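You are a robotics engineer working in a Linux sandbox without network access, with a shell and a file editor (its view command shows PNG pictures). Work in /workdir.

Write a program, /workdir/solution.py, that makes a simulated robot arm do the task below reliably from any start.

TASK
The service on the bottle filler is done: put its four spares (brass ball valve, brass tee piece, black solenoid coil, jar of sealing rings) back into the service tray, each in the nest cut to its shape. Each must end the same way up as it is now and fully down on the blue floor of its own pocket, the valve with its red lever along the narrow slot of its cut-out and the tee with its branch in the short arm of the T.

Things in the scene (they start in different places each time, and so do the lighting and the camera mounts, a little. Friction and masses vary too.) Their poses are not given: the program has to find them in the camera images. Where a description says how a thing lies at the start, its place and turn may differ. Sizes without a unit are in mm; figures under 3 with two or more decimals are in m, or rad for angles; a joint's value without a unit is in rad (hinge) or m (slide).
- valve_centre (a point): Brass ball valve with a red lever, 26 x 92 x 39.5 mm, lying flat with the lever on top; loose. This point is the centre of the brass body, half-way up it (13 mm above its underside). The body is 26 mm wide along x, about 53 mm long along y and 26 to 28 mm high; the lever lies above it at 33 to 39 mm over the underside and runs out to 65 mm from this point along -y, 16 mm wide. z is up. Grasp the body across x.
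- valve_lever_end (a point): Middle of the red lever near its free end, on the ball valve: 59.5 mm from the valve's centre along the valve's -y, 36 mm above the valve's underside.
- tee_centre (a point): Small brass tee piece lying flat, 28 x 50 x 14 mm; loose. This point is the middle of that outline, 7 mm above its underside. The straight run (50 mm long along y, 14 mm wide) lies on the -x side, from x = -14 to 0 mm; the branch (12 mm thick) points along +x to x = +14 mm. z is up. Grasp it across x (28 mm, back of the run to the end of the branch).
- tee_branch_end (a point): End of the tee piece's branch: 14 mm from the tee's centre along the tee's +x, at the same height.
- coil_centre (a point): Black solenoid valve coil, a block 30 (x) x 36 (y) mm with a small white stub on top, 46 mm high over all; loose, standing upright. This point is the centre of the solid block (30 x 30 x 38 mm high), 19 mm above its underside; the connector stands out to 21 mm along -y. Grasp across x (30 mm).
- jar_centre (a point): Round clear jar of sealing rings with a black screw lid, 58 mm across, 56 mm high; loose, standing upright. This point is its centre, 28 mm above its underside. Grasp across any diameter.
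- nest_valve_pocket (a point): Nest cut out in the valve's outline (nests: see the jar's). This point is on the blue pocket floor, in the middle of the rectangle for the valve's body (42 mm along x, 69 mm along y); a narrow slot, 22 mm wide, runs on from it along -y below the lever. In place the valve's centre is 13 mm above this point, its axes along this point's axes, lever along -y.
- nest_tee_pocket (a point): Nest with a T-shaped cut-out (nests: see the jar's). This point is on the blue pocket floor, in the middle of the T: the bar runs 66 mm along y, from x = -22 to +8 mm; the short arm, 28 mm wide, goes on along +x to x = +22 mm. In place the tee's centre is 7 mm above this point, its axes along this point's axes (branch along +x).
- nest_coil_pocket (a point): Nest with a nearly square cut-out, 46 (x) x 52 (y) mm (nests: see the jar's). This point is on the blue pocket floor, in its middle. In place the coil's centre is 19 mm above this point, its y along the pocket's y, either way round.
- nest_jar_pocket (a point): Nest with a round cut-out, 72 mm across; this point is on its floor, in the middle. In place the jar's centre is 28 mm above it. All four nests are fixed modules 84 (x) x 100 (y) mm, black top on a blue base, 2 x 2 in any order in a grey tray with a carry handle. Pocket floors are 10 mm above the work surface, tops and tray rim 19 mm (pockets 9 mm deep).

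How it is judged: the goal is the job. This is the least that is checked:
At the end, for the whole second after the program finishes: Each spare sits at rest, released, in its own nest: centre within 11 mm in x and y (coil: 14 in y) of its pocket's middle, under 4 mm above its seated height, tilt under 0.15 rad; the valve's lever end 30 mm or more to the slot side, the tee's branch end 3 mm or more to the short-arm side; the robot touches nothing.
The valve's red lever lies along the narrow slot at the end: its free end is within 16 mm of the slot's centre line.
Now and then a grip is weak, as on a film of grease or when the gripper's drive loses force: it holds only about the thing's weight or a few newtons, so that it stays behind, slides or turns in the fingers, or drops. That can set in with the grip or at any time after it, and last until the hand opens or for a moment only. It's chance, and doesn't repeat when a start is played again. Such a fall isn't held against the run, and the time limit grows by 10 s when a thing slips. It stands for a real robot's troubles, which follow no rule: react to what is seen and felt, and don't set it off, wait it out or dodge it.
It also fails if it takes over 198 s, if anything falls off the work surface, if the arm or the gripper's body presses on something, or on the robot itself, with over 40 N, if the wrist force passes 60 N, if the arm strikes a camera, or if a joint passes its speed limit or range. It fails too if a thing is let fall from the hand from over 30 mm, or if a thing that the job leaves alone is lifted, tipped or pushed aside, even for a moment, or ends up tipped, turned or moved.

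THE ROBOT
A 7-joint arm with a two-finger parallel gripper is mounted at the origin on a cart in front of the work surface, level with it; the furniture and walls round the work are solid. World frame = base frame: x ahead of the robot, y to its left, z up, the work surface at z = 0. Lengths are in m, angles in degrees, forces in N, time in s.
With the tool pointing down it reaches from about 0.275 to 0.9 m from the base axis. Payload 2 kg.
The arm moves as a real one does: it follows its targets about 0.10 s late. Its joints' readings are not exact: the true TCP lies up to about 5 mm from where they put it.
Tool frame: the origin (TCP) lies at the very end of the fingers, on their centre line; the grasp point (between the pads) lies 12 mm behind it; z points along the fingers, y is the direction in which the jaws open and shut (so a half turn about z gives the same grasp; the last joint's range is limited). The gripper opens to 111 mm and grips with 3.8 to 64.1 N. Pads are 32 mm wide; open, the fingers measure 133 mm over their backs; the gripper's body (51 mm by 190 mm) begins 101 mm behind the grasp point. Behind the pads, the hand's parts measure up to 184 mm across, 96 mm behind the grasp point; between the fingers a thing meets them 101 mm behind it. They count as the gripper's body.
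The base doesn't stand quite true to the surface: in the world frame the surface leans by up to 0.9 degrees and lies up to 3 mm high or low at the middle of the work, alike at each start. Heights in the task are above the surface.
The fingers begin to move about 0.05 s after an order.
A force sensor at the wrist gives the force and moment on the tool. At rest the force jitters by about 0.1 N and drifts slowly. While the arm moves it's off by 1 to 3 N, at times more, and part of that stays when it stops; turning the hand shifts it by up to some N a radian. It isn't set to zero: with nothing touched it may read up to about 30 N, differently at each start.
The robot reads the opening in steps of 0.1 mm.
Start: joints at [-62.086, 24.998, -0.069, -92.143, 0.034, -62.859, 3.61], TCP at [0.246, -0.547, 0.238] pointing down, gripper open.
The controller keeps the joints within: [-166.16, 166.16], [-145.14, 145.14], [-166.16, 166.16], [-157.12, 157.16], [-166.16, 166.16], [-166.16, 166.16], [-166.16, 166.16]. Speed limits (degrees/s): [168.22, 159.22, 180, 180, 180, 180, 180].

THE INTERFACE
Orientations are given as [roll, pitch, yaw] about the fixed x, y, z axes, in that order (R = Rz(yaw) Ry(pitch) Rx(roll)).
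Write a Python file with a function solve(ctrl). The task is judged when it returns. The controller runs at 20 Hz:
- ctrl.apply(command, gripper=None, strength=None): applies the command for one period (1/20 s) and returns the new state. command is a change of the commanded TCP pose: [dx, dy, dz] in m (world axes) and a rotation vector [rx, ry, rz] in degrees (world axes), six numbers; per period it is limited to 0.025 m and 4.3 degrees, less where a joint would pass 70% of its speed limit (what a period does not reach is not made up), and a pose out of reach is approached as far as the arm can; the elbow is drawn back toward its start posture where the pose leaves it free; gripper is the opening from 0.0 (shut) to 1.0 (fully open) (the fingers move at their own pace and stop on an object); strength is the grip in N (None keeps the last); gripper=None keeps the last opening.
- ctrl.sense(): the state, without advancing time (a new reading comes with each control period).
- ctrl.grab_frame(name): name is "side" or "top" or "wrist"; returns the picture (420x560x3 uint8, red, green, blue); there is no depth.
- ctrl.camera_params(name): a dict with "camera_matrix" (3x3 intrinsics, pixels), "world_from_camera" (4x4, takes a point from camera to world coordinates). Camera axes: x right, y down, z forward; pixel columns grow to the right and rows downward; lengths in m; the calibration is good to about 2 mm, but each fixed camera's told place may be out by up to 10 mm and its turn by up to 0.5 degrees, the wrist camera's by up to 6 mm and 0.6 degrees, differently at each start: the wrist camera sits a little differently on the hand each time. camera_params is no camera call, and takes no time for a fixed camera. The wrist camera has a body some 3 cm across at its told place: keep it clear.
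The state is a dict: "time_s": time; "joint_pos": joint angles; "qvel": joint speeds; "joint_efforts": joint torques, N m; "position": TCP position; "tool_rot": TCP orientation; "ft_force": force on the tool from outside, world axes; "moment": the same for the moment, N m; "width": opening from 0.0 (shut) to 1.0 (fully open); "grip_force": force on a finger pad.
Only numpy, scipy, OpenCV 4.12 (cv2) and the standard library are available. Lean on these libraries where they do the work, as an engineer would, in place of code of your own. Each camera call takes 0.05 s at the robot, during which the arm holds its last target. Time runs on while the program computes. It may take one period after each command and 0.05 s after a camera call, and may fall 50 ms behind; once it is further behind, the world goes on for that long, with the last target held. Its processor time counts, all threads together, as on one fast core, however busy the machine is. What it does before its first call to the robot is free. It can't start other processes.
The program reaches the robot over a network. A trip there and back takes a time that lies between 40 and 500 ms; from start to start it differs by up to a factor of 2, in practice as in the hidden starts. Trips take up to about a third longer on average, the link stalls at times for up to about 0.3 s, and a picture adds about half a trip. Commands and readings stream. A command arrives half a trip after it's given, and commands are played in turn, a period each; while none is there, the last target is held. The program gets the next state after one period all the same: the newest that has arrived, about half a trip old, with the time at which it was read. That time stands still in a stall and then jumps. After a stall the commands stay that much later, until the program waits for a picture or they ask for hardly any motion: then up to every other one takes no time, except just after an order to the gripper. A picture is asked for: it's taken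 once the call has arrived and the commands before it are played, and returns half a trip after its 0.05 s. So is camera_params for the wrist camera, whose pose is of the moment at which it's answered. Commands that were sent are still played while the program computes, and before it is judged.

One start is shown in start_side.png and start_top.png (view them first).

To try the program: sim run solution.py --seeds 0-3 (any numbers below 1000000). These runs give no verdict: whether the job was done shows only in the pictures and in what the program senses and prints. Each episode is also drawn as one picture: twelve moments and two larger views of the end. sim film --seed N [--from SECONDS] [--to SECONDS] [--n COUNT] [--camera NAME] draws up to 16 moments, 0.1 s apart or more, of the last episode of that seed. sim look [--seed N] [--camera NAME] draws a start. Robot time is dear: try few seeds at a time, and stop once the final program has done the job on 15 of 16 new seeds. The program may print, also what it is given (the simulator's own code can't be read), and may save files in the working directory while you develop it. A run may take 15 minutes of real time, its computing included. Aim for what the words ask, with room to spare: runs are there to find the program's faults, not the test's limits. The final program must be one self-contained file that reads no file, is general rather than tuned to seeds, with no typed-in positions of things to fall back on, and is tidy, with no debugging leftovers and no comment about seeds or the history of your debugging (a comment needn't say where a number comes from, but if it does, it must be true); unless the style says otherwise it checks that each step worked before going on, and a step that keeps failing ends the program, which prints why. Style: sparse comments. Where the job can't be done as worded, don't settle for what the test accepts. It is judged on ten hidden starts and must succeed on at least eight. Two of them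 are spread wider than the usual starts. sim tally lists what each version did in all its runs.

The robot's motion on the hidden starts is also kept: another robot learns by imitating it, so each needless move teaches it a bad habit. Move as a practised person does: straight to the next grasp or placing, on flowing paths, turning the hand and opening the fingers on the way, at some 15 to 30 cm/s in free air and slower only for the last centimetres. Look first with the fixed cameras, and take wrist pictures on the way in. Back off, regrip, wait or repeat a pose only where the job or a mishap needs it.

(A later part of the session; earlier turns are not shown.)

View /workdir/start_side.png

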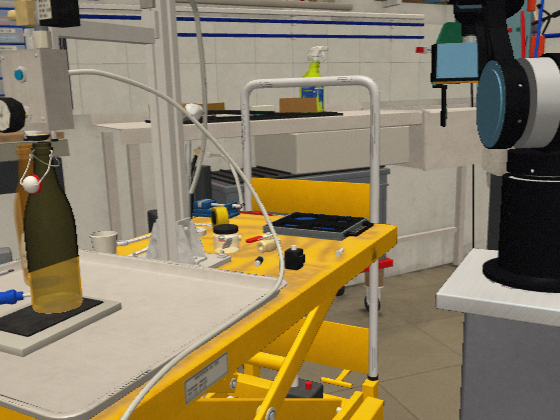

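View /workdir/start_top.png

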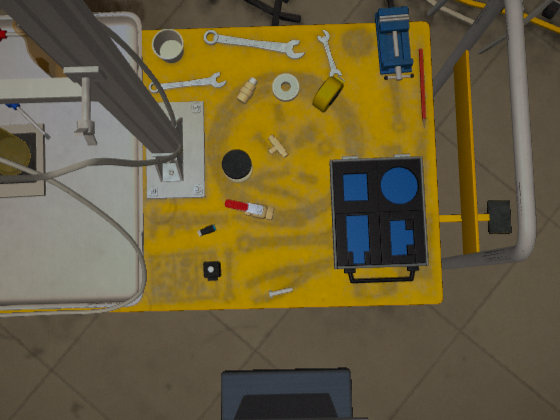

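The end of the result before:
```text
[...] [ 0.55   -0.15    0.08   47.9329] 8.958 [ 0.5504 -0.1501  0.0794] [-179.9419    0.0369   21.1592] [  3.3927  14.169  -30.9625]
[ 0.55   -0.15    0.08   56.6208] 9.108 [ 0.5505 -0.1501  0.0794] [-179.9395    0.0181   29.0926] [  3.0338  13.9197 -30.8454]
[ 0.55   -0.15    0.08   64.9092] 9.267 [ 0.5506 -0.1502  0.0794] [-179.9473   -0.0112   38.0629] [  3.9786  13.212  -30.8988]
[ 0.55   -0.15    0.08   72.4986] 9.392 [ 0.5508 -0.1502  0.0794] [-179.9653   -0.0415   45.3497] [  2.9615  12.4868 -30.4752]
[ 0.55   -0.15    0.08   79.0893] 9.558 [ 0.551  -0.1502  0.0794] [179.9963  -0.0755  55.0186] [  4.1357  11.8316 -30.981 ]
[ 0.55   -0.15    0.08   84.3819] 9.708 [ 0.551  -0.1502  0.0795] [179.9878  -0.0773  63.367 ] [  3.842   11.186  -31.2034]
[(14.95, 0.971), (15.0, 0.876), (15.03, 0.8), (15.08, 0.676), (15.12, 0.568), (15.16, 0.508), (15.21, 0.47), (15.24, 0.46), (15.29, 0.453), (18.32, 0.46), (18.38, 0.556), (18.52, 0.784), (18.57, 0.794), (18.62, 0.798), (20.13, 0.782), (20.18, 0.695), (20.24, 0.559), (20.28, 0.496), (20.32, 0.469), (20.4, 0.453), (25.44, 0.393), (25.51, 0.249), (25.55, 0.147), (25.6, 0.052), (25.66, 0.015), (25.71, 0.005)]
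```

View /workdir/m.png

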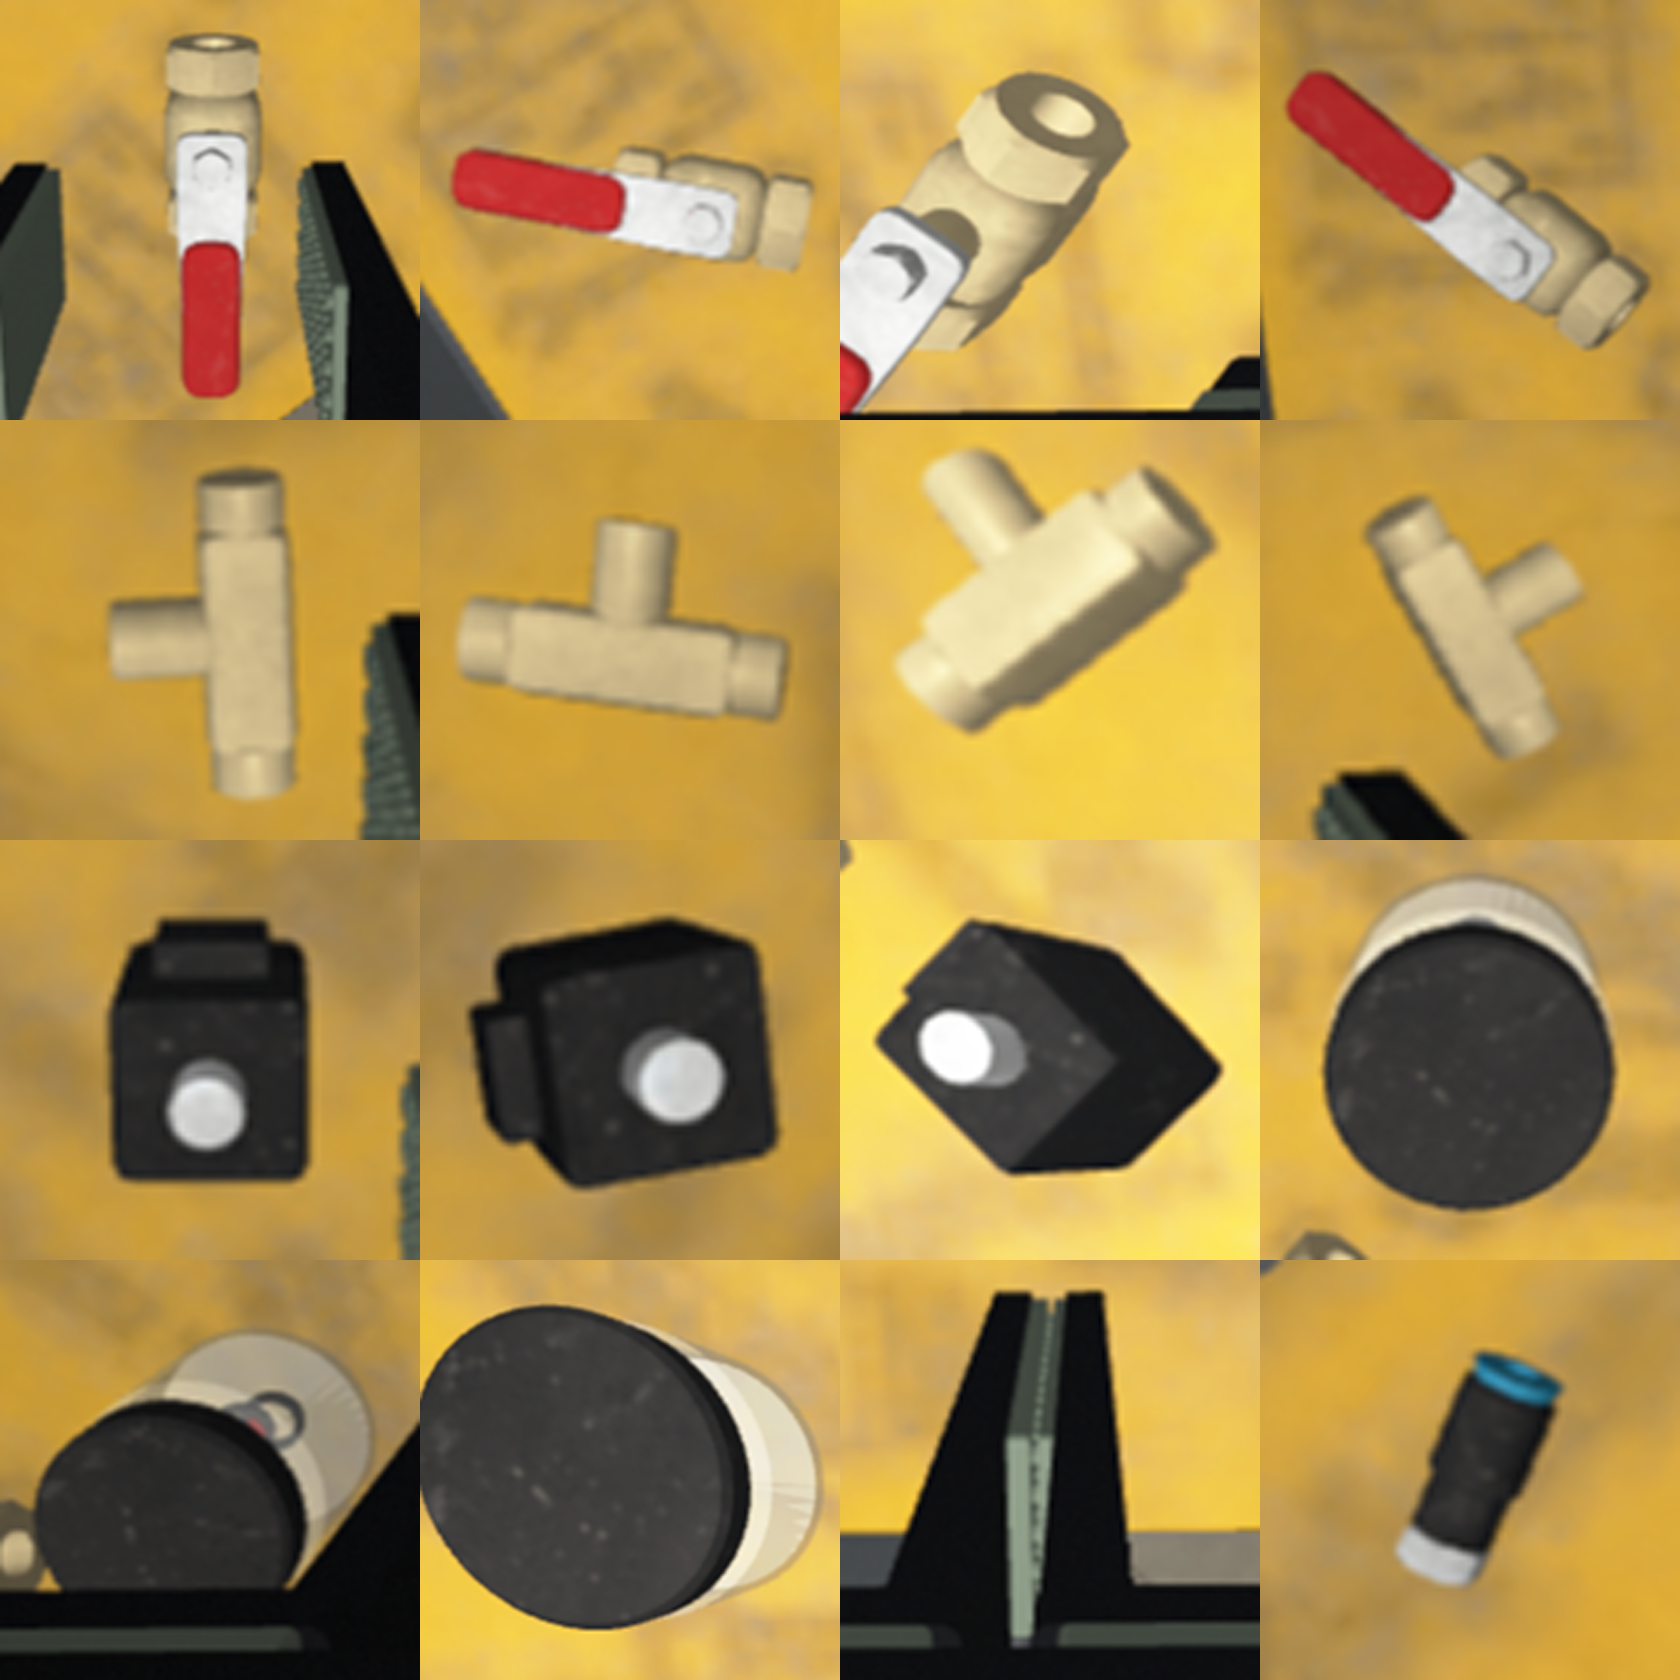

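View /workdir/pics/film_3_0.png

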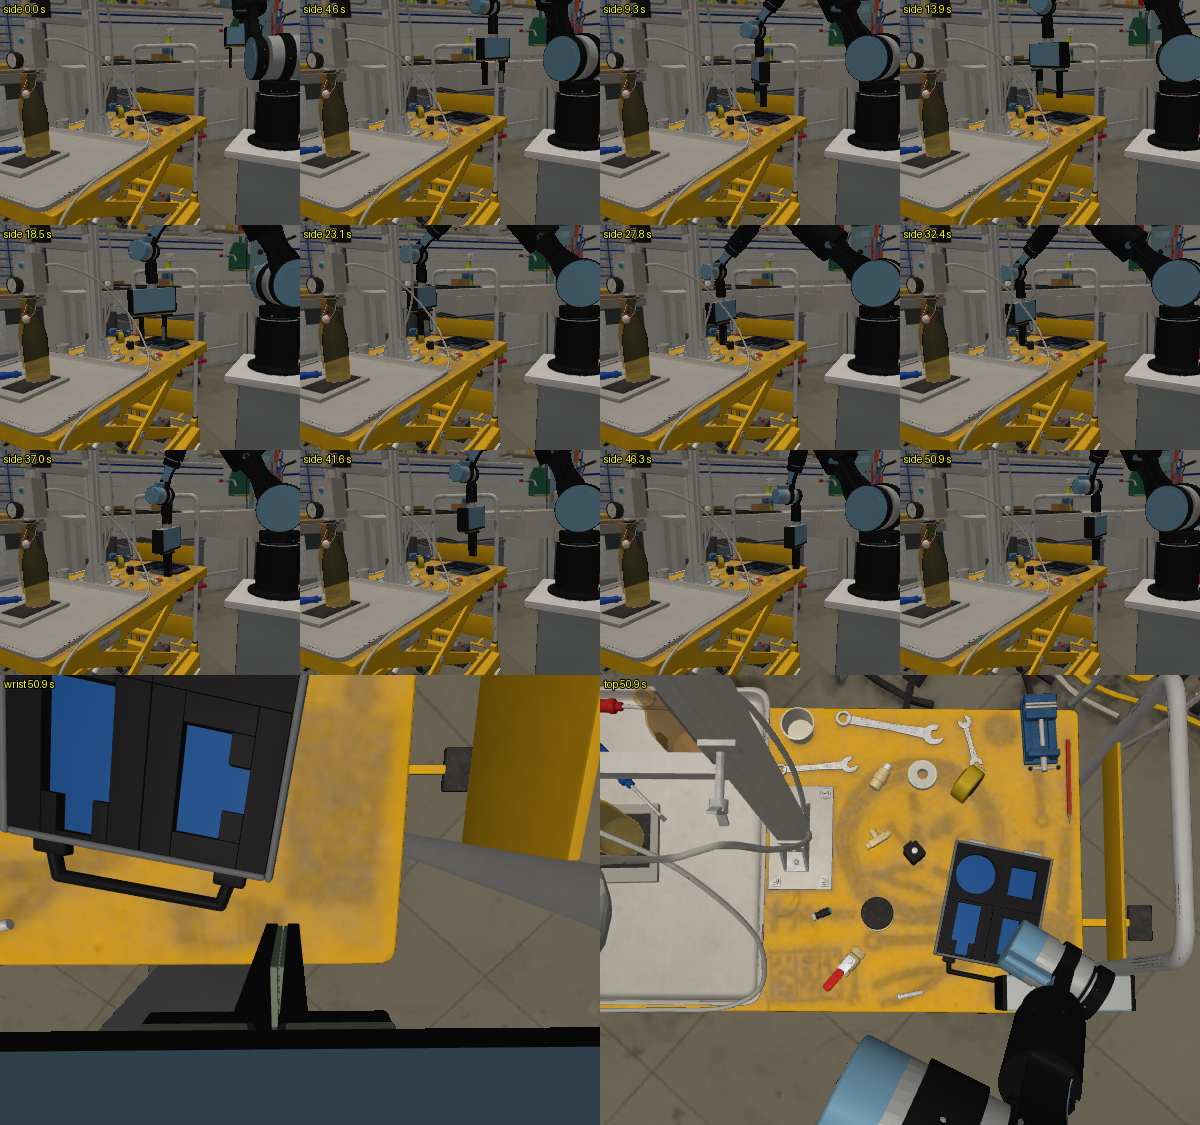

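```bash
cd /workdir; sim film --seed 0 --from 19.5 --to 25 --n 4 --camera top; sim film --seed 0 --from 19.5 --to 25 --n 4 --camera side; cat > kin.py <<'E'
import pickle,numpy as np
from scipy.spatial.transform import Rotation as Rot
from scipy.optimize import least_squares
np.set_printoptions(precision=4,suppress=True,linewidth=200)
log,pics=pickle.load(open('d/survey.pkl','rb'))
S=[s for c,s in log[::3]]
Q=np.radians([s['joint_pos'] for s in S]);Pp=np.array([s['position'] for s in S]);Rr=Rot.from_euler('xyz',[s['tool_rot'] for s in S],degrees=True)
import itertools
best=[]
for sg in itertools.product([1,-1],repeat=5):
    ax=np.array([[0,0,1],[0,1,0],[0,0,sg[0]],[0,sg[1],0],[0,0,sg[2]],[0,sg[3],0],[0,0,sg[4]]])
    R=Rot.identity(len(Q));Rs=[R]
    for i in range(7): R=R*Rot.from_rotvec(Q[:,i:i+1]*ax[i]);Rs.append(R)
    E=R.inv()*Rr;best.append(((E*E.mean().inv()).magnitude().max(),sg,Rs,E.mean().as_matrix()))
b=min(best,key=lambda x:x[0]);print(b[0],b[1],b[3]);Rs=[r.as_matrix() for r in b[2]]
# link vectors after joints 1,2(z),3(x,y),4(z),5(x,y),6(z)
cols=[(0,2),(1,0),(1,1),(2,2),(2,0),(3,0),(3,1),(4,2),(4,0),(5,0),(5,1),(6,2),(6,0),(7,0),(7,1)]
A=np.stack([Rs[i][:,:,j].ravel() for i,j in cols],1);x=np.linalg.lstsq(A,Pp.ravel(),rcond=1e-6)[0]
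print(list(zip(cols,x.round(4))),np.abs(A@x-Pp.ravel()).max())
E
python3 kin.py; ls -t pics | head -3
```

```text
picture: /workdir/pics/part_0_0.png
picture: /workdir/pics/part_1_0.png
1.5360155948775687e-15 (1, -1, 1, -1, 1) [[-1. -0.  0.]
 [ 0. -1.  0.]
 [ 0.  0.  1.]]
[((0, 2), np.float64(0.3076)), ((1, 0), np.float64(0.0)), ((1, 1), np.float64(0.09)), ((2, 2), np.float64(0.5282)), ((2, 0), np.float64(-0.0)), ((3, 0), np.float64(0.0)), ((3, 1), np.float64(-0.078)), ((4, 2), np.float64(0.4222)), ((4, 0), np.float64(0.0)), ((5, 0), np.float64(-0.0)), ((5, 1), np.float64(-0.05)), ((6, 2), np.float64(0.3552)), ((6, 0), np.float64(0.0)), ((7, 0), np.float64(-0.0)), ((7, 1), np.float64(-0.0))] 1.5543122344752192e-15
part_1_0.png
part_0_0.png
film_3_0.png
```

View /workdir/pics/part_0_0.png

View /workdir/pics/part_1_0.png

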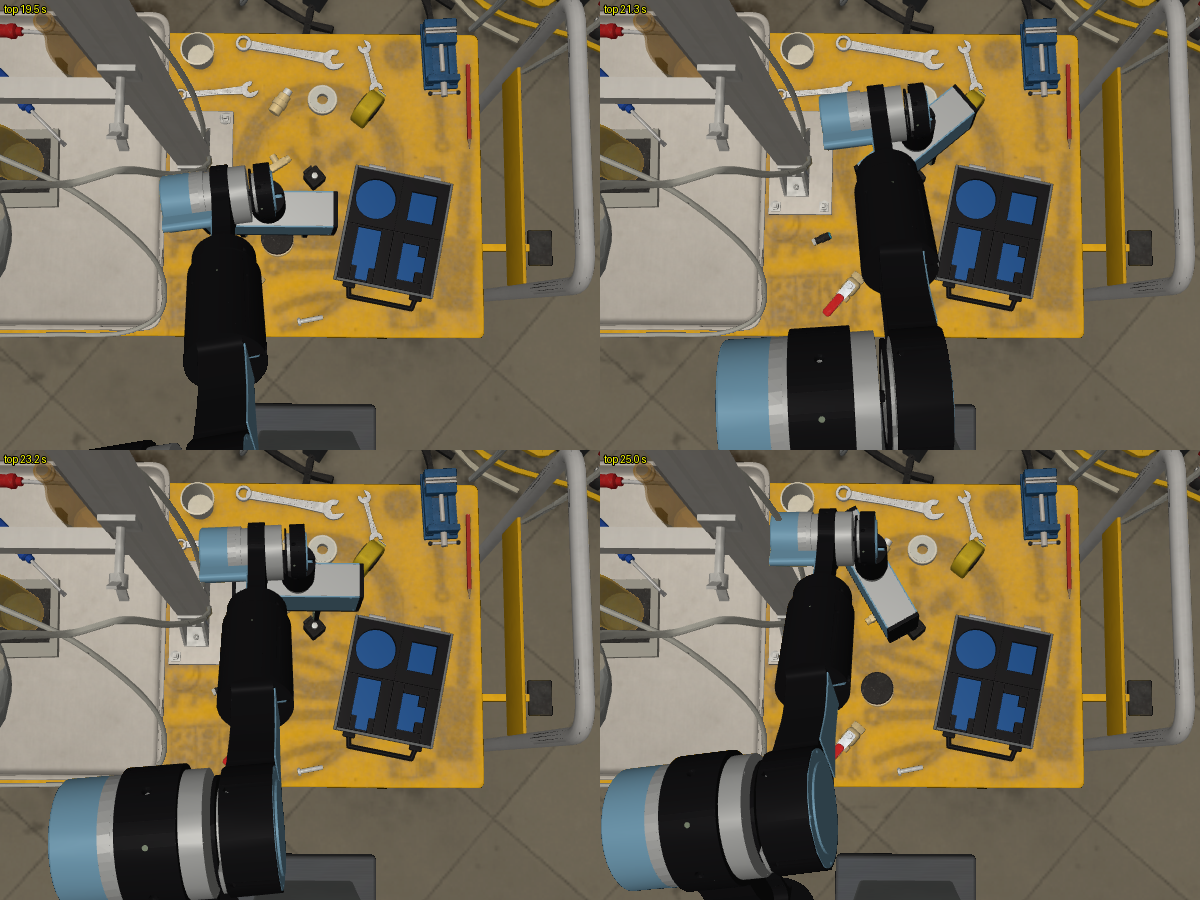

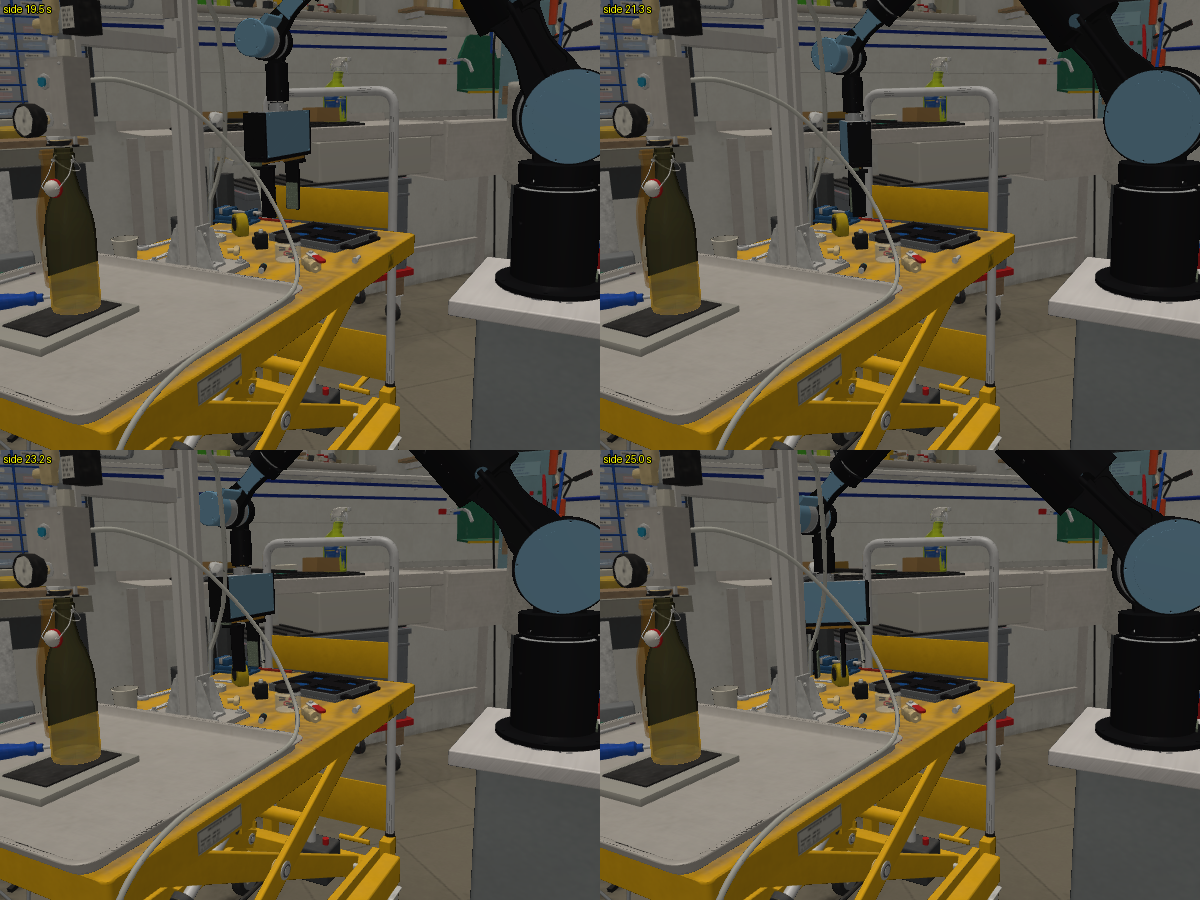

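```bash
cd /workdir; cat > k2.py <<'E'
import pickle,numpy as np,cv2
from scipy.spatial.transform import Rotation as Rot
np.set_printoptions(precision=4,suppress=True,linewidth=200)
log,pics=pickle.load(open('d/survey.pkl','rb'))
AX=np.array([[0,0,1],[0,1,0],[0,0,1],[0,-1,0],[0,0,1],[0,-1,0],[0,0,1.]])
L=np.array([[0,.09,0],[0,0,.5282],[0,-.078,0],[0,0,.4222],[0,-.05,0],[0,0,.3552],[0,0,0]])
def fk(q):
    p=np.array([0,0,.3076]);R=np.eye(3);o=[]
    for i in range(7):
        R=R@Rot.from_rotvec(AX[i]*np.radians(q[i])).as_matrix();p=p+R@L[i];o.append((p,R))
    return o
for c,s in log:
    if 23.3<s['time_s']<26:
        o=fk(s['joint_pos']);print(round(s['time_s'],2),s['position'],s['joint_efforts'][[0,2,4]],o[4][0],o[4][0]+o[4][1][:,1]*.13)
T=pics[0][2]['world_from_camera'];K=pics[0][2]['camera_matrix']
im=cv2.imread('pics/part_0_0.png')
def pr(p):
    c=K@(T[:3,:3].T@(p-T[:3,3]));return c[:2]/c[2]*600/560
for t,off in ((19.5,(0,0)),(21.33,(600,0)),(23.17,(0,450)),(25,(600,450))):
    s=min(log,key=lambda x:abs(x[1]['time_s']-t))[1];o=fk(s['joint_pos'])
    for d in (0,.05,.1,.15):
      for e in (-.04,0,.04):
        cv2.circle(im,tuple((pr(o[4][0]+o[4][1][:,1]*d+np.cross(o[4][1][:,1],[0,0,1])*e)+off).astype(int)),2,(0,0,255),-1)
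    for z in (0,.2,.4,.6):
        cv2.polylines(im,[np.array([pr(np.array([x,y,z]))+off for x,y in((.675,.187),(.735,.187),(.735,.246),(.675,.246))]).astype(int)],True,(0,255,0))
cv2.imwrite('m.png',cv2.resize(im,None,fx=1.6,fy=1.6))
E
python3 k2.py
```

View /workdir/m.png

```text
23.31 [0.6613 0.0238 0.0815] [ 2.5457 -6.3337 -0.0869] [0.6611 0.0238 0.4368] [0.6563 0.1537 0.4368]
23.38 [0.6628 0.0268 0.0806] [ 2.37   -6.4649 -0.0949] [0.6627 0.0267 0.4358] [0.6587 0.1567 0.4359]
23.43 [0.6637 0.0284 0.0801] [ 2.2639 -6.5301 -0.0965] [0.6635 0.0283 0.4354] [0.66   0.1583 0.4354]
23.47 [0.6645 0.03   0.0796] [ 2.1275 -6.5713 -0.1016] [0.6644 0.03   0.4348] [0.6613 0.1599 0.4349]
23.54 [0.6661 0.0329 0.0787] [ 1.9511 -6.6753 -0.107 ] [0.6659 0.0329 0.4339] [0.6636 0.1629 0.434 ]
23.59 [0.6671 0.0348 0.0781] [ 1.8419 -6.7445 -0.1168] [0.6669 0.0348 0.4334] [0.665  0.1648 0.4334]
23.62 [0.6675 0.0358 0.0778] [ 1.7824 -6.7758 -0.1184] [0.6674 0.0357 0.4331] [0.6657 0.1657 0.4331]
23.67 [0.6685 0.0377 0.0772] [ 1.6661 -6.8339 -0.1215] [0.6684 0.0376 0.4325] [0.6671 0.1676 0.4325]
23.72 [0.6695 0.0395 0.0766] [ 1.5726 -6.8903 -0.1255] [0.6694 0.0395 0.4319] [0.6685 0.1695 0.432 ]
23.77 [0.6705 0.0413 0.0761] [ 1.4694 -6.9445 -0.1352] [0.6703 0.0413 0.4314] [0.6698 0.1713 0.4314]
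23.79 [0.6709 0.0422 0.0758] [ 1.4225 -6.9783 -0.1386] [0.6708 0.0421 0.4311] [0.6704 0.1721 0.4312]
23.84 [0.6718 0.0439 0.0753] [ 1.3296 -7.0236 -0.1418] [0.6717 0.0439 0.4306] [0.6716 0.1739 0.4306]
23.94 [0.6735 0.0472 0.0743] [ 1.1435 -7.0999 -0.1497] [0.6734 0.0471 0.4295] [0.6739 0.1771 0.4296]
23.99 [0.6743 0.0487 0.0738] [ 1.0508 -7.1268 -0.1548] [0.6742 0.0487 0.4291] [0.6749 0.1787 0.4291]
24.04 [0.6751 0.0502 0.0733] [ 0.9624 -7.1522 -0.1635] [0.675  0.0502 0.4286] [0.6758 0.1802 0.4286]
24.06 [0.6753 0.0506 0.0732] [ 0.8954 -7.1387 -0.1646] [0.6753 0.0506 0.4285] [0.6761 0.1806 0.4285]
24.06 [0.6753 0.0506 0.0732] [ 0.8954 -7.1387 -0.1646] [0.6753 0.0506 0.4285] [0.6761 0.1806 0.4285]
24.06 [0.6753 0.0506 0.0732] [ 0.8954 -7.1387 -0.1646] [0.6753 0.0506 0.4285] [0.6761 0.1806 0.4285]
24.06 [0.6753 0.0506 0.0732] [ 0.8954 -7.1387 -0.1646] [0.6753 0.0506 0.4285] [0.6761 0.1806 0.4285]
24.06 [0.6753 0.0506 0.0732] [ 0.8954 -7.1387 -0.1646] [0.6753 0.0506 0.4285] [0.6761 0.1806 0.4285]
25.0 [0.6799 0.0578 0.0701] [13.7835  2.5904 -1.4191] [0.6802 0.0579 0.4253] [0.6785 0.1879 0.4253]
25.05 [0.6799 0.0578 0.0701] [15.5219  2.7251 -1.465 ] [0.6802 0.0579 0.4254] [0.6785 0.1879 0.4253]
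25.17 [0.68   0.0577 0.0701] [18.2907  3.1669 -1.5365] [0.6802 0.0579 0.4254] [0.6785 0.1879 0.4253]
25.22 [0.68   0.0578 0.0701] [19.5541  3.396  -1.5661] [0.6802 0.0579 0.4254] [0.6785 0.1879 0.4253]
25.27 [0.68   0.0578 0.0701] [20.6791  3.6308 -1.5882] [0.6802 0.0579 0.4254] [0.6785 0.1879 0.4253]
25.31 [0.68   0.0578 0.0701] [21.6814  3.8384 -1.6123] [0.6802 0.0579 0.4254] [0.6785 0.1879 0.4253]
25.36 [0.68   0.0578 0.0701] [22.8541  4.0934 -1.6433] [0.6802 0.058  0.4254] [0.6784 0.1879 0.4253]
25.39 [0.6801 0.0577 0.0701] [18.806   7.4249 -1.9649] [0.6802 0.0579 0.4254] [0.6785 0.1879 0.4254]
25.44 [0.6801 0.0574 0.0703] [10.5895 13.3205 -2.0858] [0.6802 0.0579 0.4255] [0.6783 0.1879 0.4253]
25.51 [0.6802 0.057  0.0704] [ 9.5045 13.0082 -1.9581] [0.6802 0.0579 0.4257] [0.6778 0.1878 0.4254]
25.55 [0.6804 0.057  0.0704] [ 6.9027 11.1092 -1.8573] [0.6804 0.0578 0.4257] [0.6775 0.1878 0.4255]
25.6 [0.6806 0.0573 0.0705] [ 2.4373  6.9245 -1.5561] [0.6807 0.0578 0.4257] [0.677  0.1877 0.4256]
25.66 [0.6811 0.0577 0.0706] [-4.0252  0.732  -1.2259] [0.6812 0.0576 0.4258] [0.6766 0.1876 0.4259]
25.71 [0.6818 0.0579 0.0709] [-10.6657  -3.2625  -1.2584] [0.6818 0.0573 0.4261] [0.6762 0.1872 0.4264]
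25.77 [0.6828 0.0564 0.0714] [-12.1703  -3.3897  -1.3098] [0.6826 0.0553 0.4266] [0.6761 0.1851 0.4271]
25.82 [0.6836 0.0535 0.0719] [-10.6736  -2.232   -1.2441] [0.6833 0.0524 0.4271] [0.6763 0.1822 0.4276]
25.88 [0.6844 0.0497 0.0723] [-8.6976 -1.3989 -1.1834] [0.6841 0.0486 0.4276] [0.6766 0.1784 0.428 ]
25.92 [0.6851 0.0462 0.0727] [-7.3168 -1.1143 -1.1619] [0.6847 0.0451 0.428 ] [0.677  0.1749 0.4284]
25.97 [0.6861 0.0417 0.0732] [-6.1495 -1.0786 -1.1436] [0.6856 0.0408 0.4285] [0.6775 0.1705 0.4288]
```

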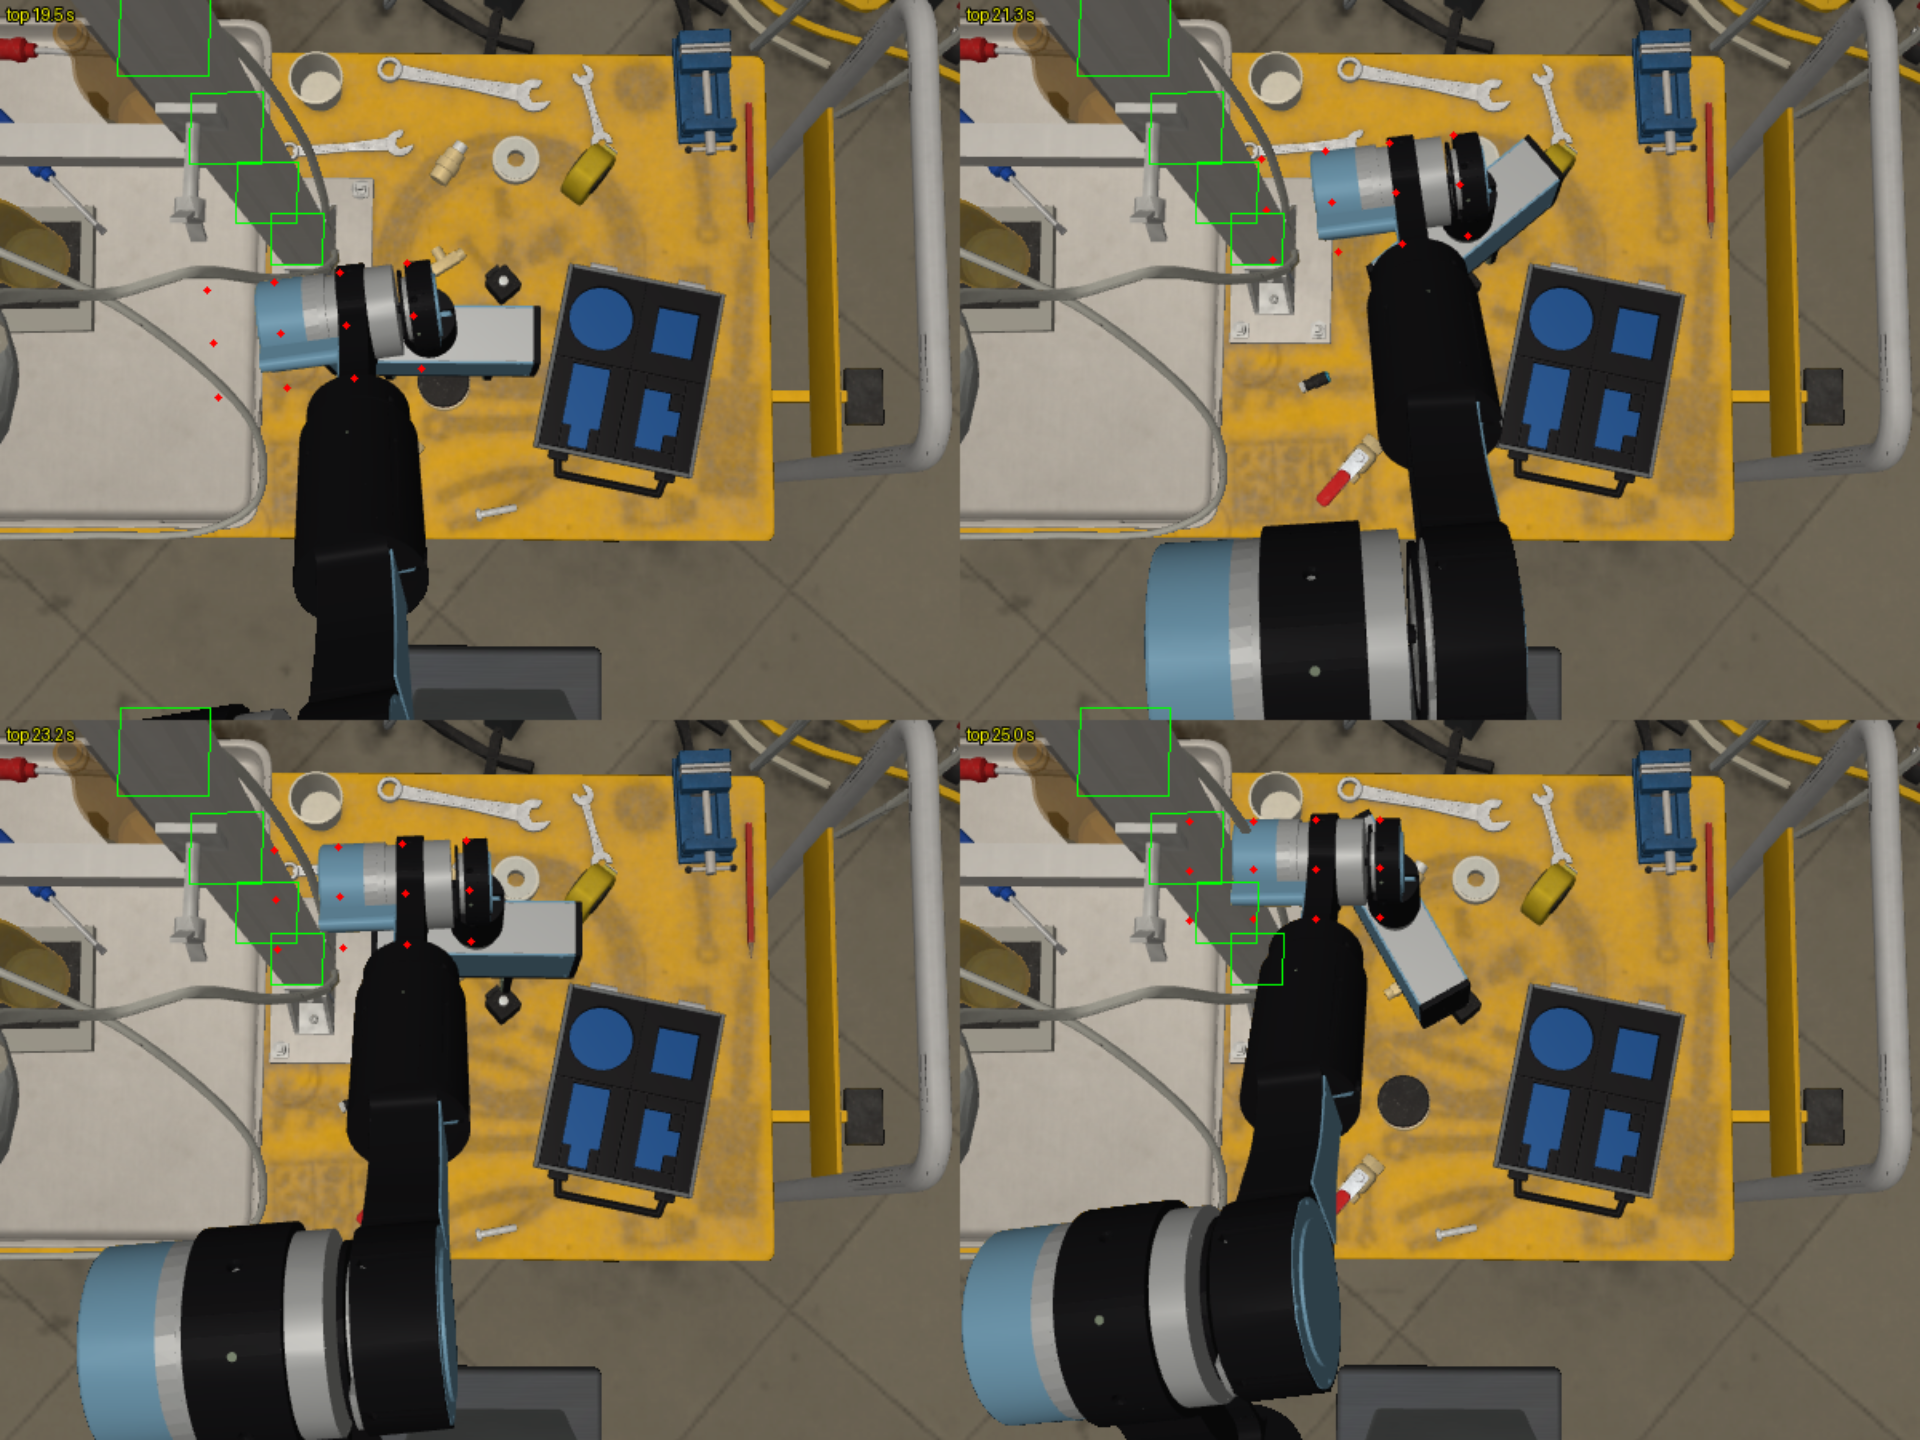

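```bash
cd /workdir; cat > c.py <<'E'
import pickle,cv2,numpy as np
log,pics=pickle.load(open('d/survey.pkl','rb'))
P={p[0]:p[1] for p in pics}
for n,pts in dict(tee=[(275,232),(258,233),(300,200),(240,250),(355,170),(480,80),(210,270),(198,270),(200,310),(280,380),(280,340)],tray15=[(35,35),(42,40),(60,100),(10,100),(150,20),(230,100),(270,100),(30,180),(80,180),(92,52)],tray8=[(220,150),(280,150),(60,100),(80,105)],left=[(370,205),(300,170),(420,160),(150,110),(120,135),(155,160),(170,172)],touch2=[(75,235),(60,260),(160,120),(60,120),(200,250)],top=[(255,153),(290,268),(300,225),(165,280),(345,185),(370,190),(253,222),(207,287),(227,268),(288,163),(285,170)]).items():
    print(n,[(p,tuple(int(v) for v in P[n][p[1],p[0]])) for p in pts])
def ramp(x,a,b): return np.clip((x-a)/(b-a),0,1)
def f(im):
    r,g,b=cv2.split(im.astype(np.float32)+4)
    return ramp(b/g,.4,.72)*ramp(b/r,.9,.78)*ramp(g/r,.7,.82)*ramp(r,45,70)
ims=[P[k] for k in('tee','tray15','left')]+[cv2.imread(f'pics/look_{i}.png')[...,::-1] for i in (9,13,18,23,28,44)]
o=[(f(i)*255).astype(np.uint8) for i in ims]
cv2.imwrite('m.png',np.vstack([np.hstack(o[i*3:i*3+3]) for i in range(3)]))
E
python3 c.py
```

View /workdir/m.png

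```text
tee [((275, 232), (209, 189, 141)), ((258, 233), (197, 178, 132)), ((300, 200), (196, 154, 65)), ((240, 250), (196, 153, 61)), ((355, 170), (39, 38, 38)), ((480, 80), (27, 69, 127)), ((210, 270), (48, 54, 46)), ((198, 270), (49, 54, 47)), ((200, 310), (52, 58, 50)), ((280, 380), (47, 66, 77)), ((280, 340), (9, 10, 12))]
tray15 [((35, 35), (242, 230, 178)), ((42, 40), (123, 110, 84)), ((60, 100), (210, 175, 116)), ((10, 100), (214, 172, 90)), ((150, 20), (211, 173, 103)), ((230, 100), (74, 133, 216)), ((270, 100), (58, 56, 58)), ((30, 180), (63, 62, 61)), ((80, 180), (218, 202, 173)), ((92, 52), (250, 250, 250))]
tray8 [((220, 150), (80, 146, 230)), ((280, 150), (61, 60, 63)), ((60, 100), (63, 63, 61)), ((80, 105), (28, 29, 30))]
left [((370, 205), (213, 193, 145)), ((300, 170), (158, 128, 74)), ((420, 160), (159, 129, 78)), ((150, 110), (164, 130, 68)), ((120, 135), (176, 41, 42)), ((155, 160), (166, 167, 166)), ((170, 172), (160, 145, 108))]
touch2 [((75, 235), (246, 235, 186)), ((60, 260), (235, 219, 167)), ((160, 120), (231, 221, 192)), ((60, 120), (61, 59, 58)), ((200, 250), (247, 214, 70))]
top [((255, 153), (176, 153, 104)), ((290, 268), (173, 128, 0)), ((300, 225), (136, 106, 52)), ((165, 280), (143, 111, 46)), ((345, 185), (24, 68, 124)), ((370, 190), (25, 25, 26)), ((253, 222), (41, 38, 38)), ((207, 287), (169, 17, 16)), ((227, 268), (180, 185, 190)), ((288, 163), (175, 178, 173)), ((285, 170), (32, 31, 32))]
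```

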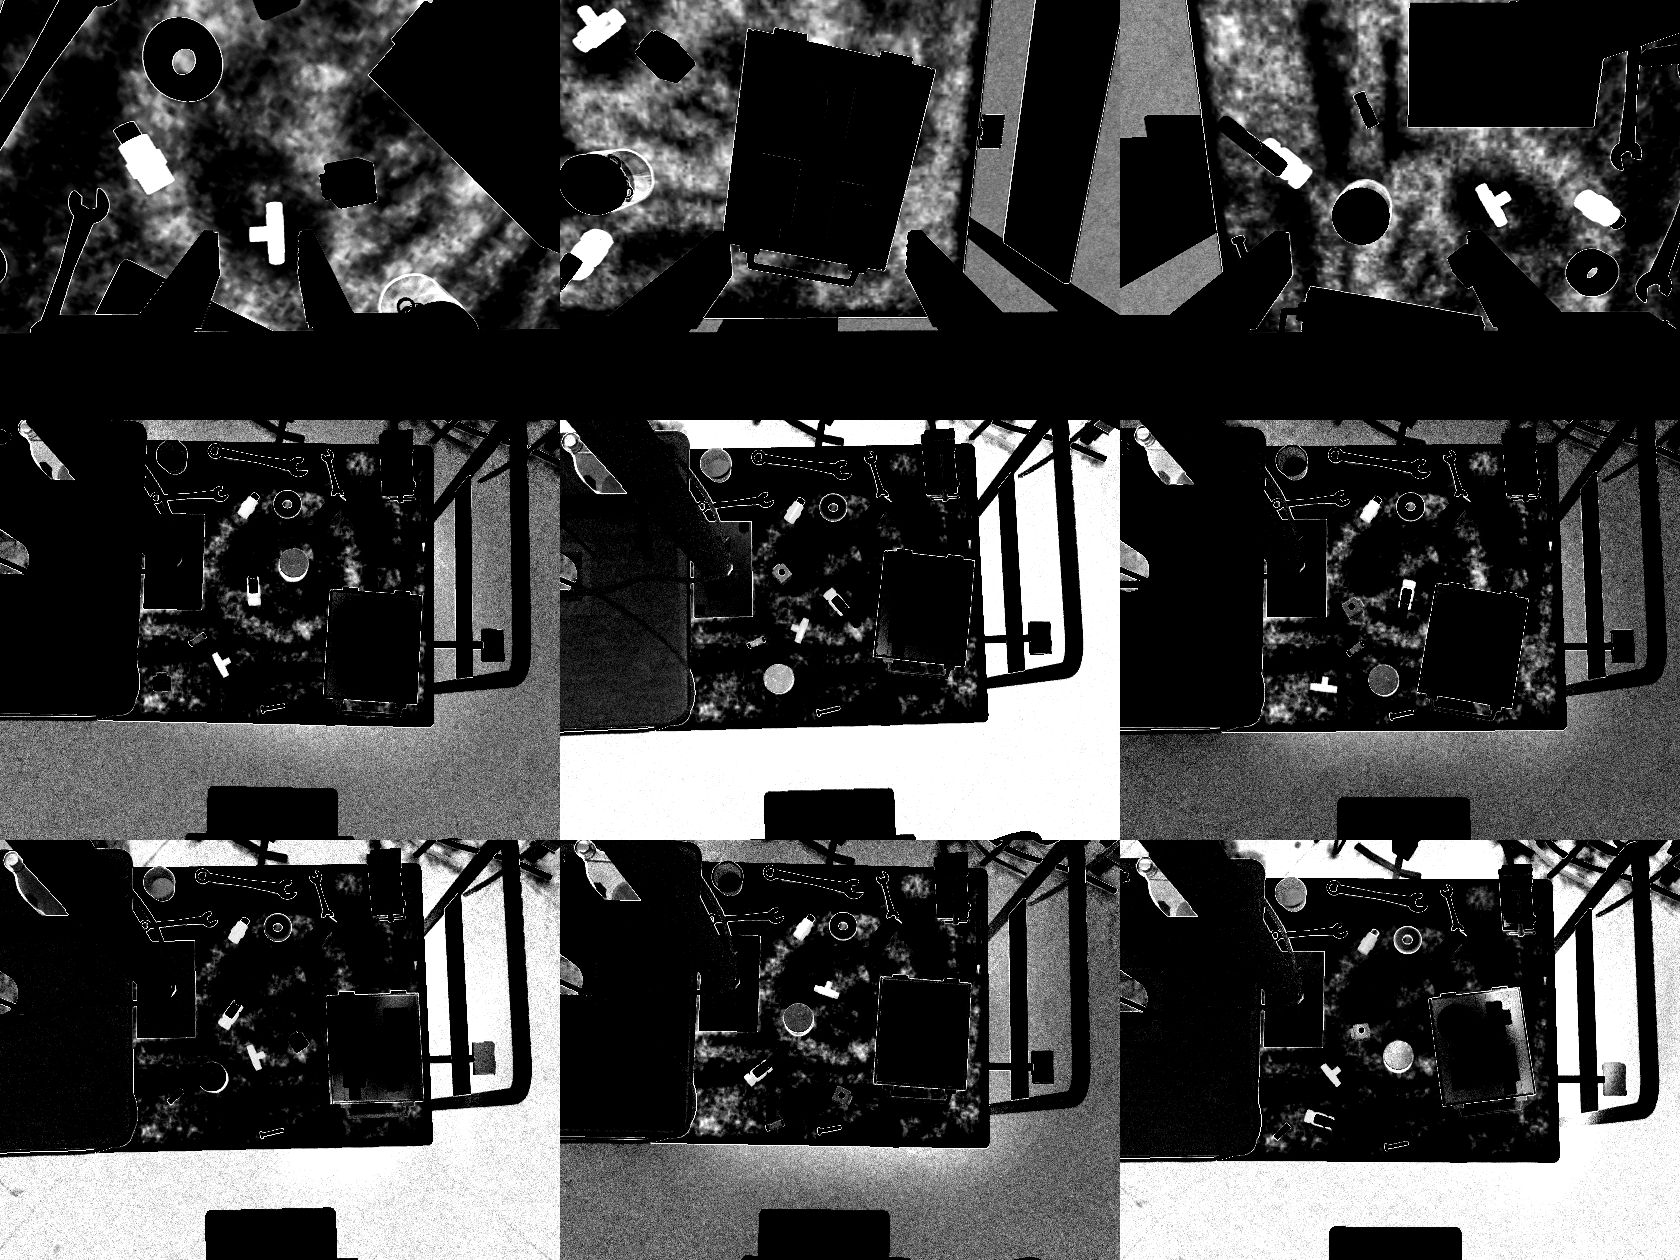

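```bash
cd /workdir; cat > cal.py <<'E'
import pickle,cv2,numpy as np
from scipy.spatial.transform import Rotation as Rot
from scipy.optimize import least_squares
np.set_printoptions(precision=4,suppress=True,linewidth=200)
log,pics=pickle.load(open('d/survey.pkl','rb'))
P={p[0]:p for p in pics}
def T(s):
    t=np.eye(4);t[:3,:3]=Rot.from_euler('xyz',s['tool_rot'],degrees=True).as_matrix();t[:3,3]=s['position'];return t
def D(v):
    t=np.eye(4);t[:3,:3]=Rot.from_rotvec(v[3:6]).as_matrix();t[:3,3]=v[:3];return t
HE=np.linalg.inv(T(P['start'][4]))@P['start'][2]['world_from_camera'];K=P['start'][2]['camera_matrix']
def blue(im): f=im.astype(np.float32);return f[...,2]-f[...,0]
def proj(C,X,K=K):
    c=(X-C[:3,3])@C[:3,:3];return (c[:,:2]/c[:,2:])*K[0,0]+K[:2,2]
def polys(g):
    vo,sl,to,tx,co,cx=g
    a=np.linspace(0,2*np.pi,32,endpoint=False)
    return [np.c_[np.cos(a),np.sin(a)]*36+[-42,50], np.array([(-23,-26),(23,-26),(23,26),(-23,26)])+[42+cx,50+co],
     np.array([(21,-34.5),(21,34.5),(-21,34.5),(-21,-34.5),(-11,-34.5),(-11,-sl),(11,-sl),(11,-34.5)])+[-42,-50+vo],
     np.array([(-22,-33),(8,-33),(8,-14),(22,-14),(22,14),(8,14),(8,33),(-22,33)])+[42+tx,-50+to]]
def edges(g,Tt,C):
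    cam=(C[:3,3]-Tt[:3,3])@Tt[:3,:3];X=[];N=[]
    for p in polys(g):
        p=p/1e3
        for a,b in zip(p,np.roll(p,-1,0)):
            L=np.linalg.norm(b-a);n=np.array([(b-a)[1],-(b-a)[0]])/L
            for t in ([.5] if len(p)==32 else np.linspace(.3,.7,6)):
                q=a+t*(b-a);X.append([*q,.010 if (cam[:2]-q)@n<0 else .019]);N.append([*(b-a)/L,0])
    return np.array(X),np.array(N)
def W(T,X): return X@T[:3,:3].T+T[:3,3]
def meas(F,uv,n,r):
    s=np.arange(-r-1,r+1.01,.5);q=(uv[:,None]+s[:,None]*n[:,None]).astype(np.float32)
    v=cv2.remap(F,q[...,0],q[...,1],cv2.INTER_LINEAR);g=v[:,:-2]-v[:,2:];s=s[1:-1]
    i=g.argmax(1);w=np.maximum(g,0)*(abs(s-s[i][:,None])<=1.5);return (w*s).sum(1)/(w.sum(1)+1e-6),g.max(1)
names=['tray15','tray8','tray8b','jar','touch2','touch3']
g0=np.array([10.5,55.5,0,0,0,0.])
T0=D(np.array([.547,-.148,.003,0,0,np.radians(-101)]))
def unpack(x): return HE@D(x[:6]),T0@D(x[6:12]),g0+x[12:18]*1e3,np.diag([1+x[18],1+x[18],1])*K+K*(1-np.eye(3))
if __name__=='__main__':
  x=np.zeros(19)
  for r in (14,10,6,3,2,2):
    H,Tt,g,Kk=unpack(x);obs=[]
    for n in names:
        C=T(P[n][3])@H;X,N=edges(g,Tt,C);uv=proj(C,W(Tt,X),Kk);t=proj(C,W(Tt,X+N*1e-4),Kk)-uv;t/=np.linalg.norm(t,axis=1)[:,None];nn=np.c_[-t[:,1],t[:,0]]
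        d,m=meas(blue(P[n][1]),uv,nn,r);ok=(m>35)&(uv[:,1]<322)&(uv[:,1]>4)&(uv[:,0]>4)&(uv[:,0]<555)
        obs.append((n,uv+d[:,None]*nn,nn,ok))
    def res(x,sep=False):
        H,Tt,g,Kk=unpack(x);o=[]
        for n,q,nn,ok in obs:
            C=T(P[n][3])@H;X,_=edges(g,Tt,C);o.append(((proj(C,W(Tt,X),Kk)-q)*nn).sum(1)[ok])
        return o if sep else np.concatenate(o+[x[:3]/.004,x[3:6]/.007,x[18:]/.003])
    x=least_squares(res,x,loss='soft_l1',f_scale=.5,x_scale=.001).x
    print(r,[(len(o),round(np.median(abs(o)),2)) for o in res(x,1)])
  H,Tt,g,Kk=unpack(x);print(x[:3]*1e3,np.degrees(x[3:6]),g,x[18]);print(Tt,H,HE,sep='\n')
  for n,q,nn,ok in obs:
    C=T(P[n][3])@H
    def r1(y):
        T2=D(np.r_[y[:3],0,0,0])@Tt@D(np.r_[0,0,0,y[3:]]);X,_=edges(g,T2,C);return ((proj(C,W(T2,X),Kk)-q)*nn).sum(1)[ok]
    s=least_squares(r1,np.zeros(6),loss='soft_l1',f_scale=.3,x_scale=.001);print(n,s.x[:3]*1e3,np.degrees(s.x[3:]),np.median(abs(s.fun)))
  pickle.dump((H,Tt),open('d/he.pkl','wb'))
  def back(u,v,ax,val):
    r=H[:3,:3]@np.linalg.solve(K,[(u-1)/3,(v-1)/3,1]);return (H[:3,3]+r*(val-H[ax,3])/r[ax])*1e3
  for p in [(510,697),(518,825),(388,817),(408,985)]: print('L',back(*p,1,-.0555))
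  for p in [(1044,700),(1035,820),(1133,812),(1122,985)]: print('R',back(*p,1,.0555))
  for p in [(466,691),(503,691),(150,944),(1055,688),(1083,688),(1328,936),(510,697),(1044,700),(368,817),(1146,812)]: print('F',p,back(*p,0,.016))
  for p in [(450,995),(1100,989),(10,1055),(1670,1040)]: print('B',back(*p,0,.0255))
E
python3 cal.py
```

```text
14 [(152, np.float64(0.24)), (150, np.float64(0.72)), (135, np.float64(0.24)), (131, np.float64(0.27)), (82, np.float64(0.36)), (67, np.float64(0.18))]
10 [(152, np.float64(0.25)), (152, np.float64(0.67)), (139, np.float64(0.21)), (135, np.float64(0.28)), (89, np.float64(0.25)), (67, np.float64(0.19))]
6 [(152, np.float64(0.23)), (152, np.float64(0.69)), (139, np.float64(0.21)), (135, np.float64(0.27)), (89, np.float64(0.24)), (67, np.float64(0.16))]
3 [(152, np.float64(0.22)), (152, np.float64(0.69)), (139, np.float64(0.21)), (135, np.float64(0.27)), (89, np.float64(0.23)), (67, np.float64(0.16))]
2 [(152, np.float64(0.22)), (152, np.float64(0.69)), (139, np.float64(0.21)), (135, np.float64(0.27)), (89, np.float64(0.24)), (67, np.float64(0.16))]
2 [(152, np.float64(0.22)), (152, np.float64(0.69)), (139, np.float64(0.21)), (135, np.float64(0.27)), (89, np.float64(0.23)), (67, np.float64(0.16))]
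[-3.2377 -0.2626 -1.5554] [0.2906 0.4288 0.4824] [10.7811 57.6073 -0.1059 -0.1284  0.0249  0.0742] 0.00020071100518062943
[[-0.1965  0.9805 -0.0025  0.5467]
 [-0.9805 -0.1965  0.0036 -0.1506]
 [ 0.0031  0.0032  1.      0.0064]
 [ 0.      0.      0.      1.    ]]
[[-0.005  -0.9734 -0.2292  0.0753]
 [ 0.9999 -0.0069  0.0077  0.0087]
 [-0.009  -0.2292  0.9733 -0.1981]
 [ 0.      0.      0.      1.    ]]
[[ 0.0015 -0.9722 -0.2342  0.0747]
 [ 1.      0.0015  0.0002  0.012 ]
 [ 0.0002 -0.2342  0.9722 -0.1966]
 [ 0.      0.      0.      1.    ]]
tray15 [-0.1259 -0.0022  0.5871] [ 0.0989  0.4467 -0.0518] 0.15882667546513848
tray8 [ 1.5433 -0.479   3.0895] [ 0.5548  0.2121 -0.0094] 0.19414636386935546
tray8b [0.038  0.0545 0.0807] [0.0316 0.1794 0.0809] 0.1750718760826235
jar [0.0872 0.6909 0.7817] [ 0.3337 -0.0999  0.1885] 0.22507791559074106
touch2 [0.0269 0.0195 0.7265] [ 0.7027 -0.1859  0.0378] 0.15672329049410466
touch3 [0.0268 0.0147 0.4768] [ 0.5907 -0.0072 -0.0606] 0.09413575198249549
L [ 13.5357 -55.5     -3.2278]
L [-14.6632 -55.5     -4.9043]
L [ 13.8379 -55.5    -62.9099]
L [-14.5808 -55.5    -62.7588]
R [13.506  55.5    -7.8784]
R [-14.3906  55.5     -5.1848]
R [ 14.5679  55.5    -64.96  ]
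R [-13.8267  55.5    -65.7095]
F (466, 691) [ 16.     -63.2591  -6.71  ]
F (503, 691) [ 16.     -55.6204  -6.9   ]
F (150, 944) [  16.      -65.5901 -100.5742]
F (1055, 688) [16.     57.6952 -7.6618]
F (1083, 688) [16.     63.4187 -7.8051]
F (1328, 936) [  16.       65.6135 -101.2012]
F (510, 697) [ 16.     -52.9397 -10.9956]
F (1044, 700) [ 16.      53.6133 -15.5484]
F (368, 817) [ 16.     -56.1444 -67.603 ]
F (1146, 812) [ 16.      56.2716 -68.1335]
B [  25.5     -22.6993 -124.5655]
B [  25.5      32.8127 -124.6205]
B [  25.5     -54.1889 -131.7713]
B [  25.5      75.5596 -132.0146]
```

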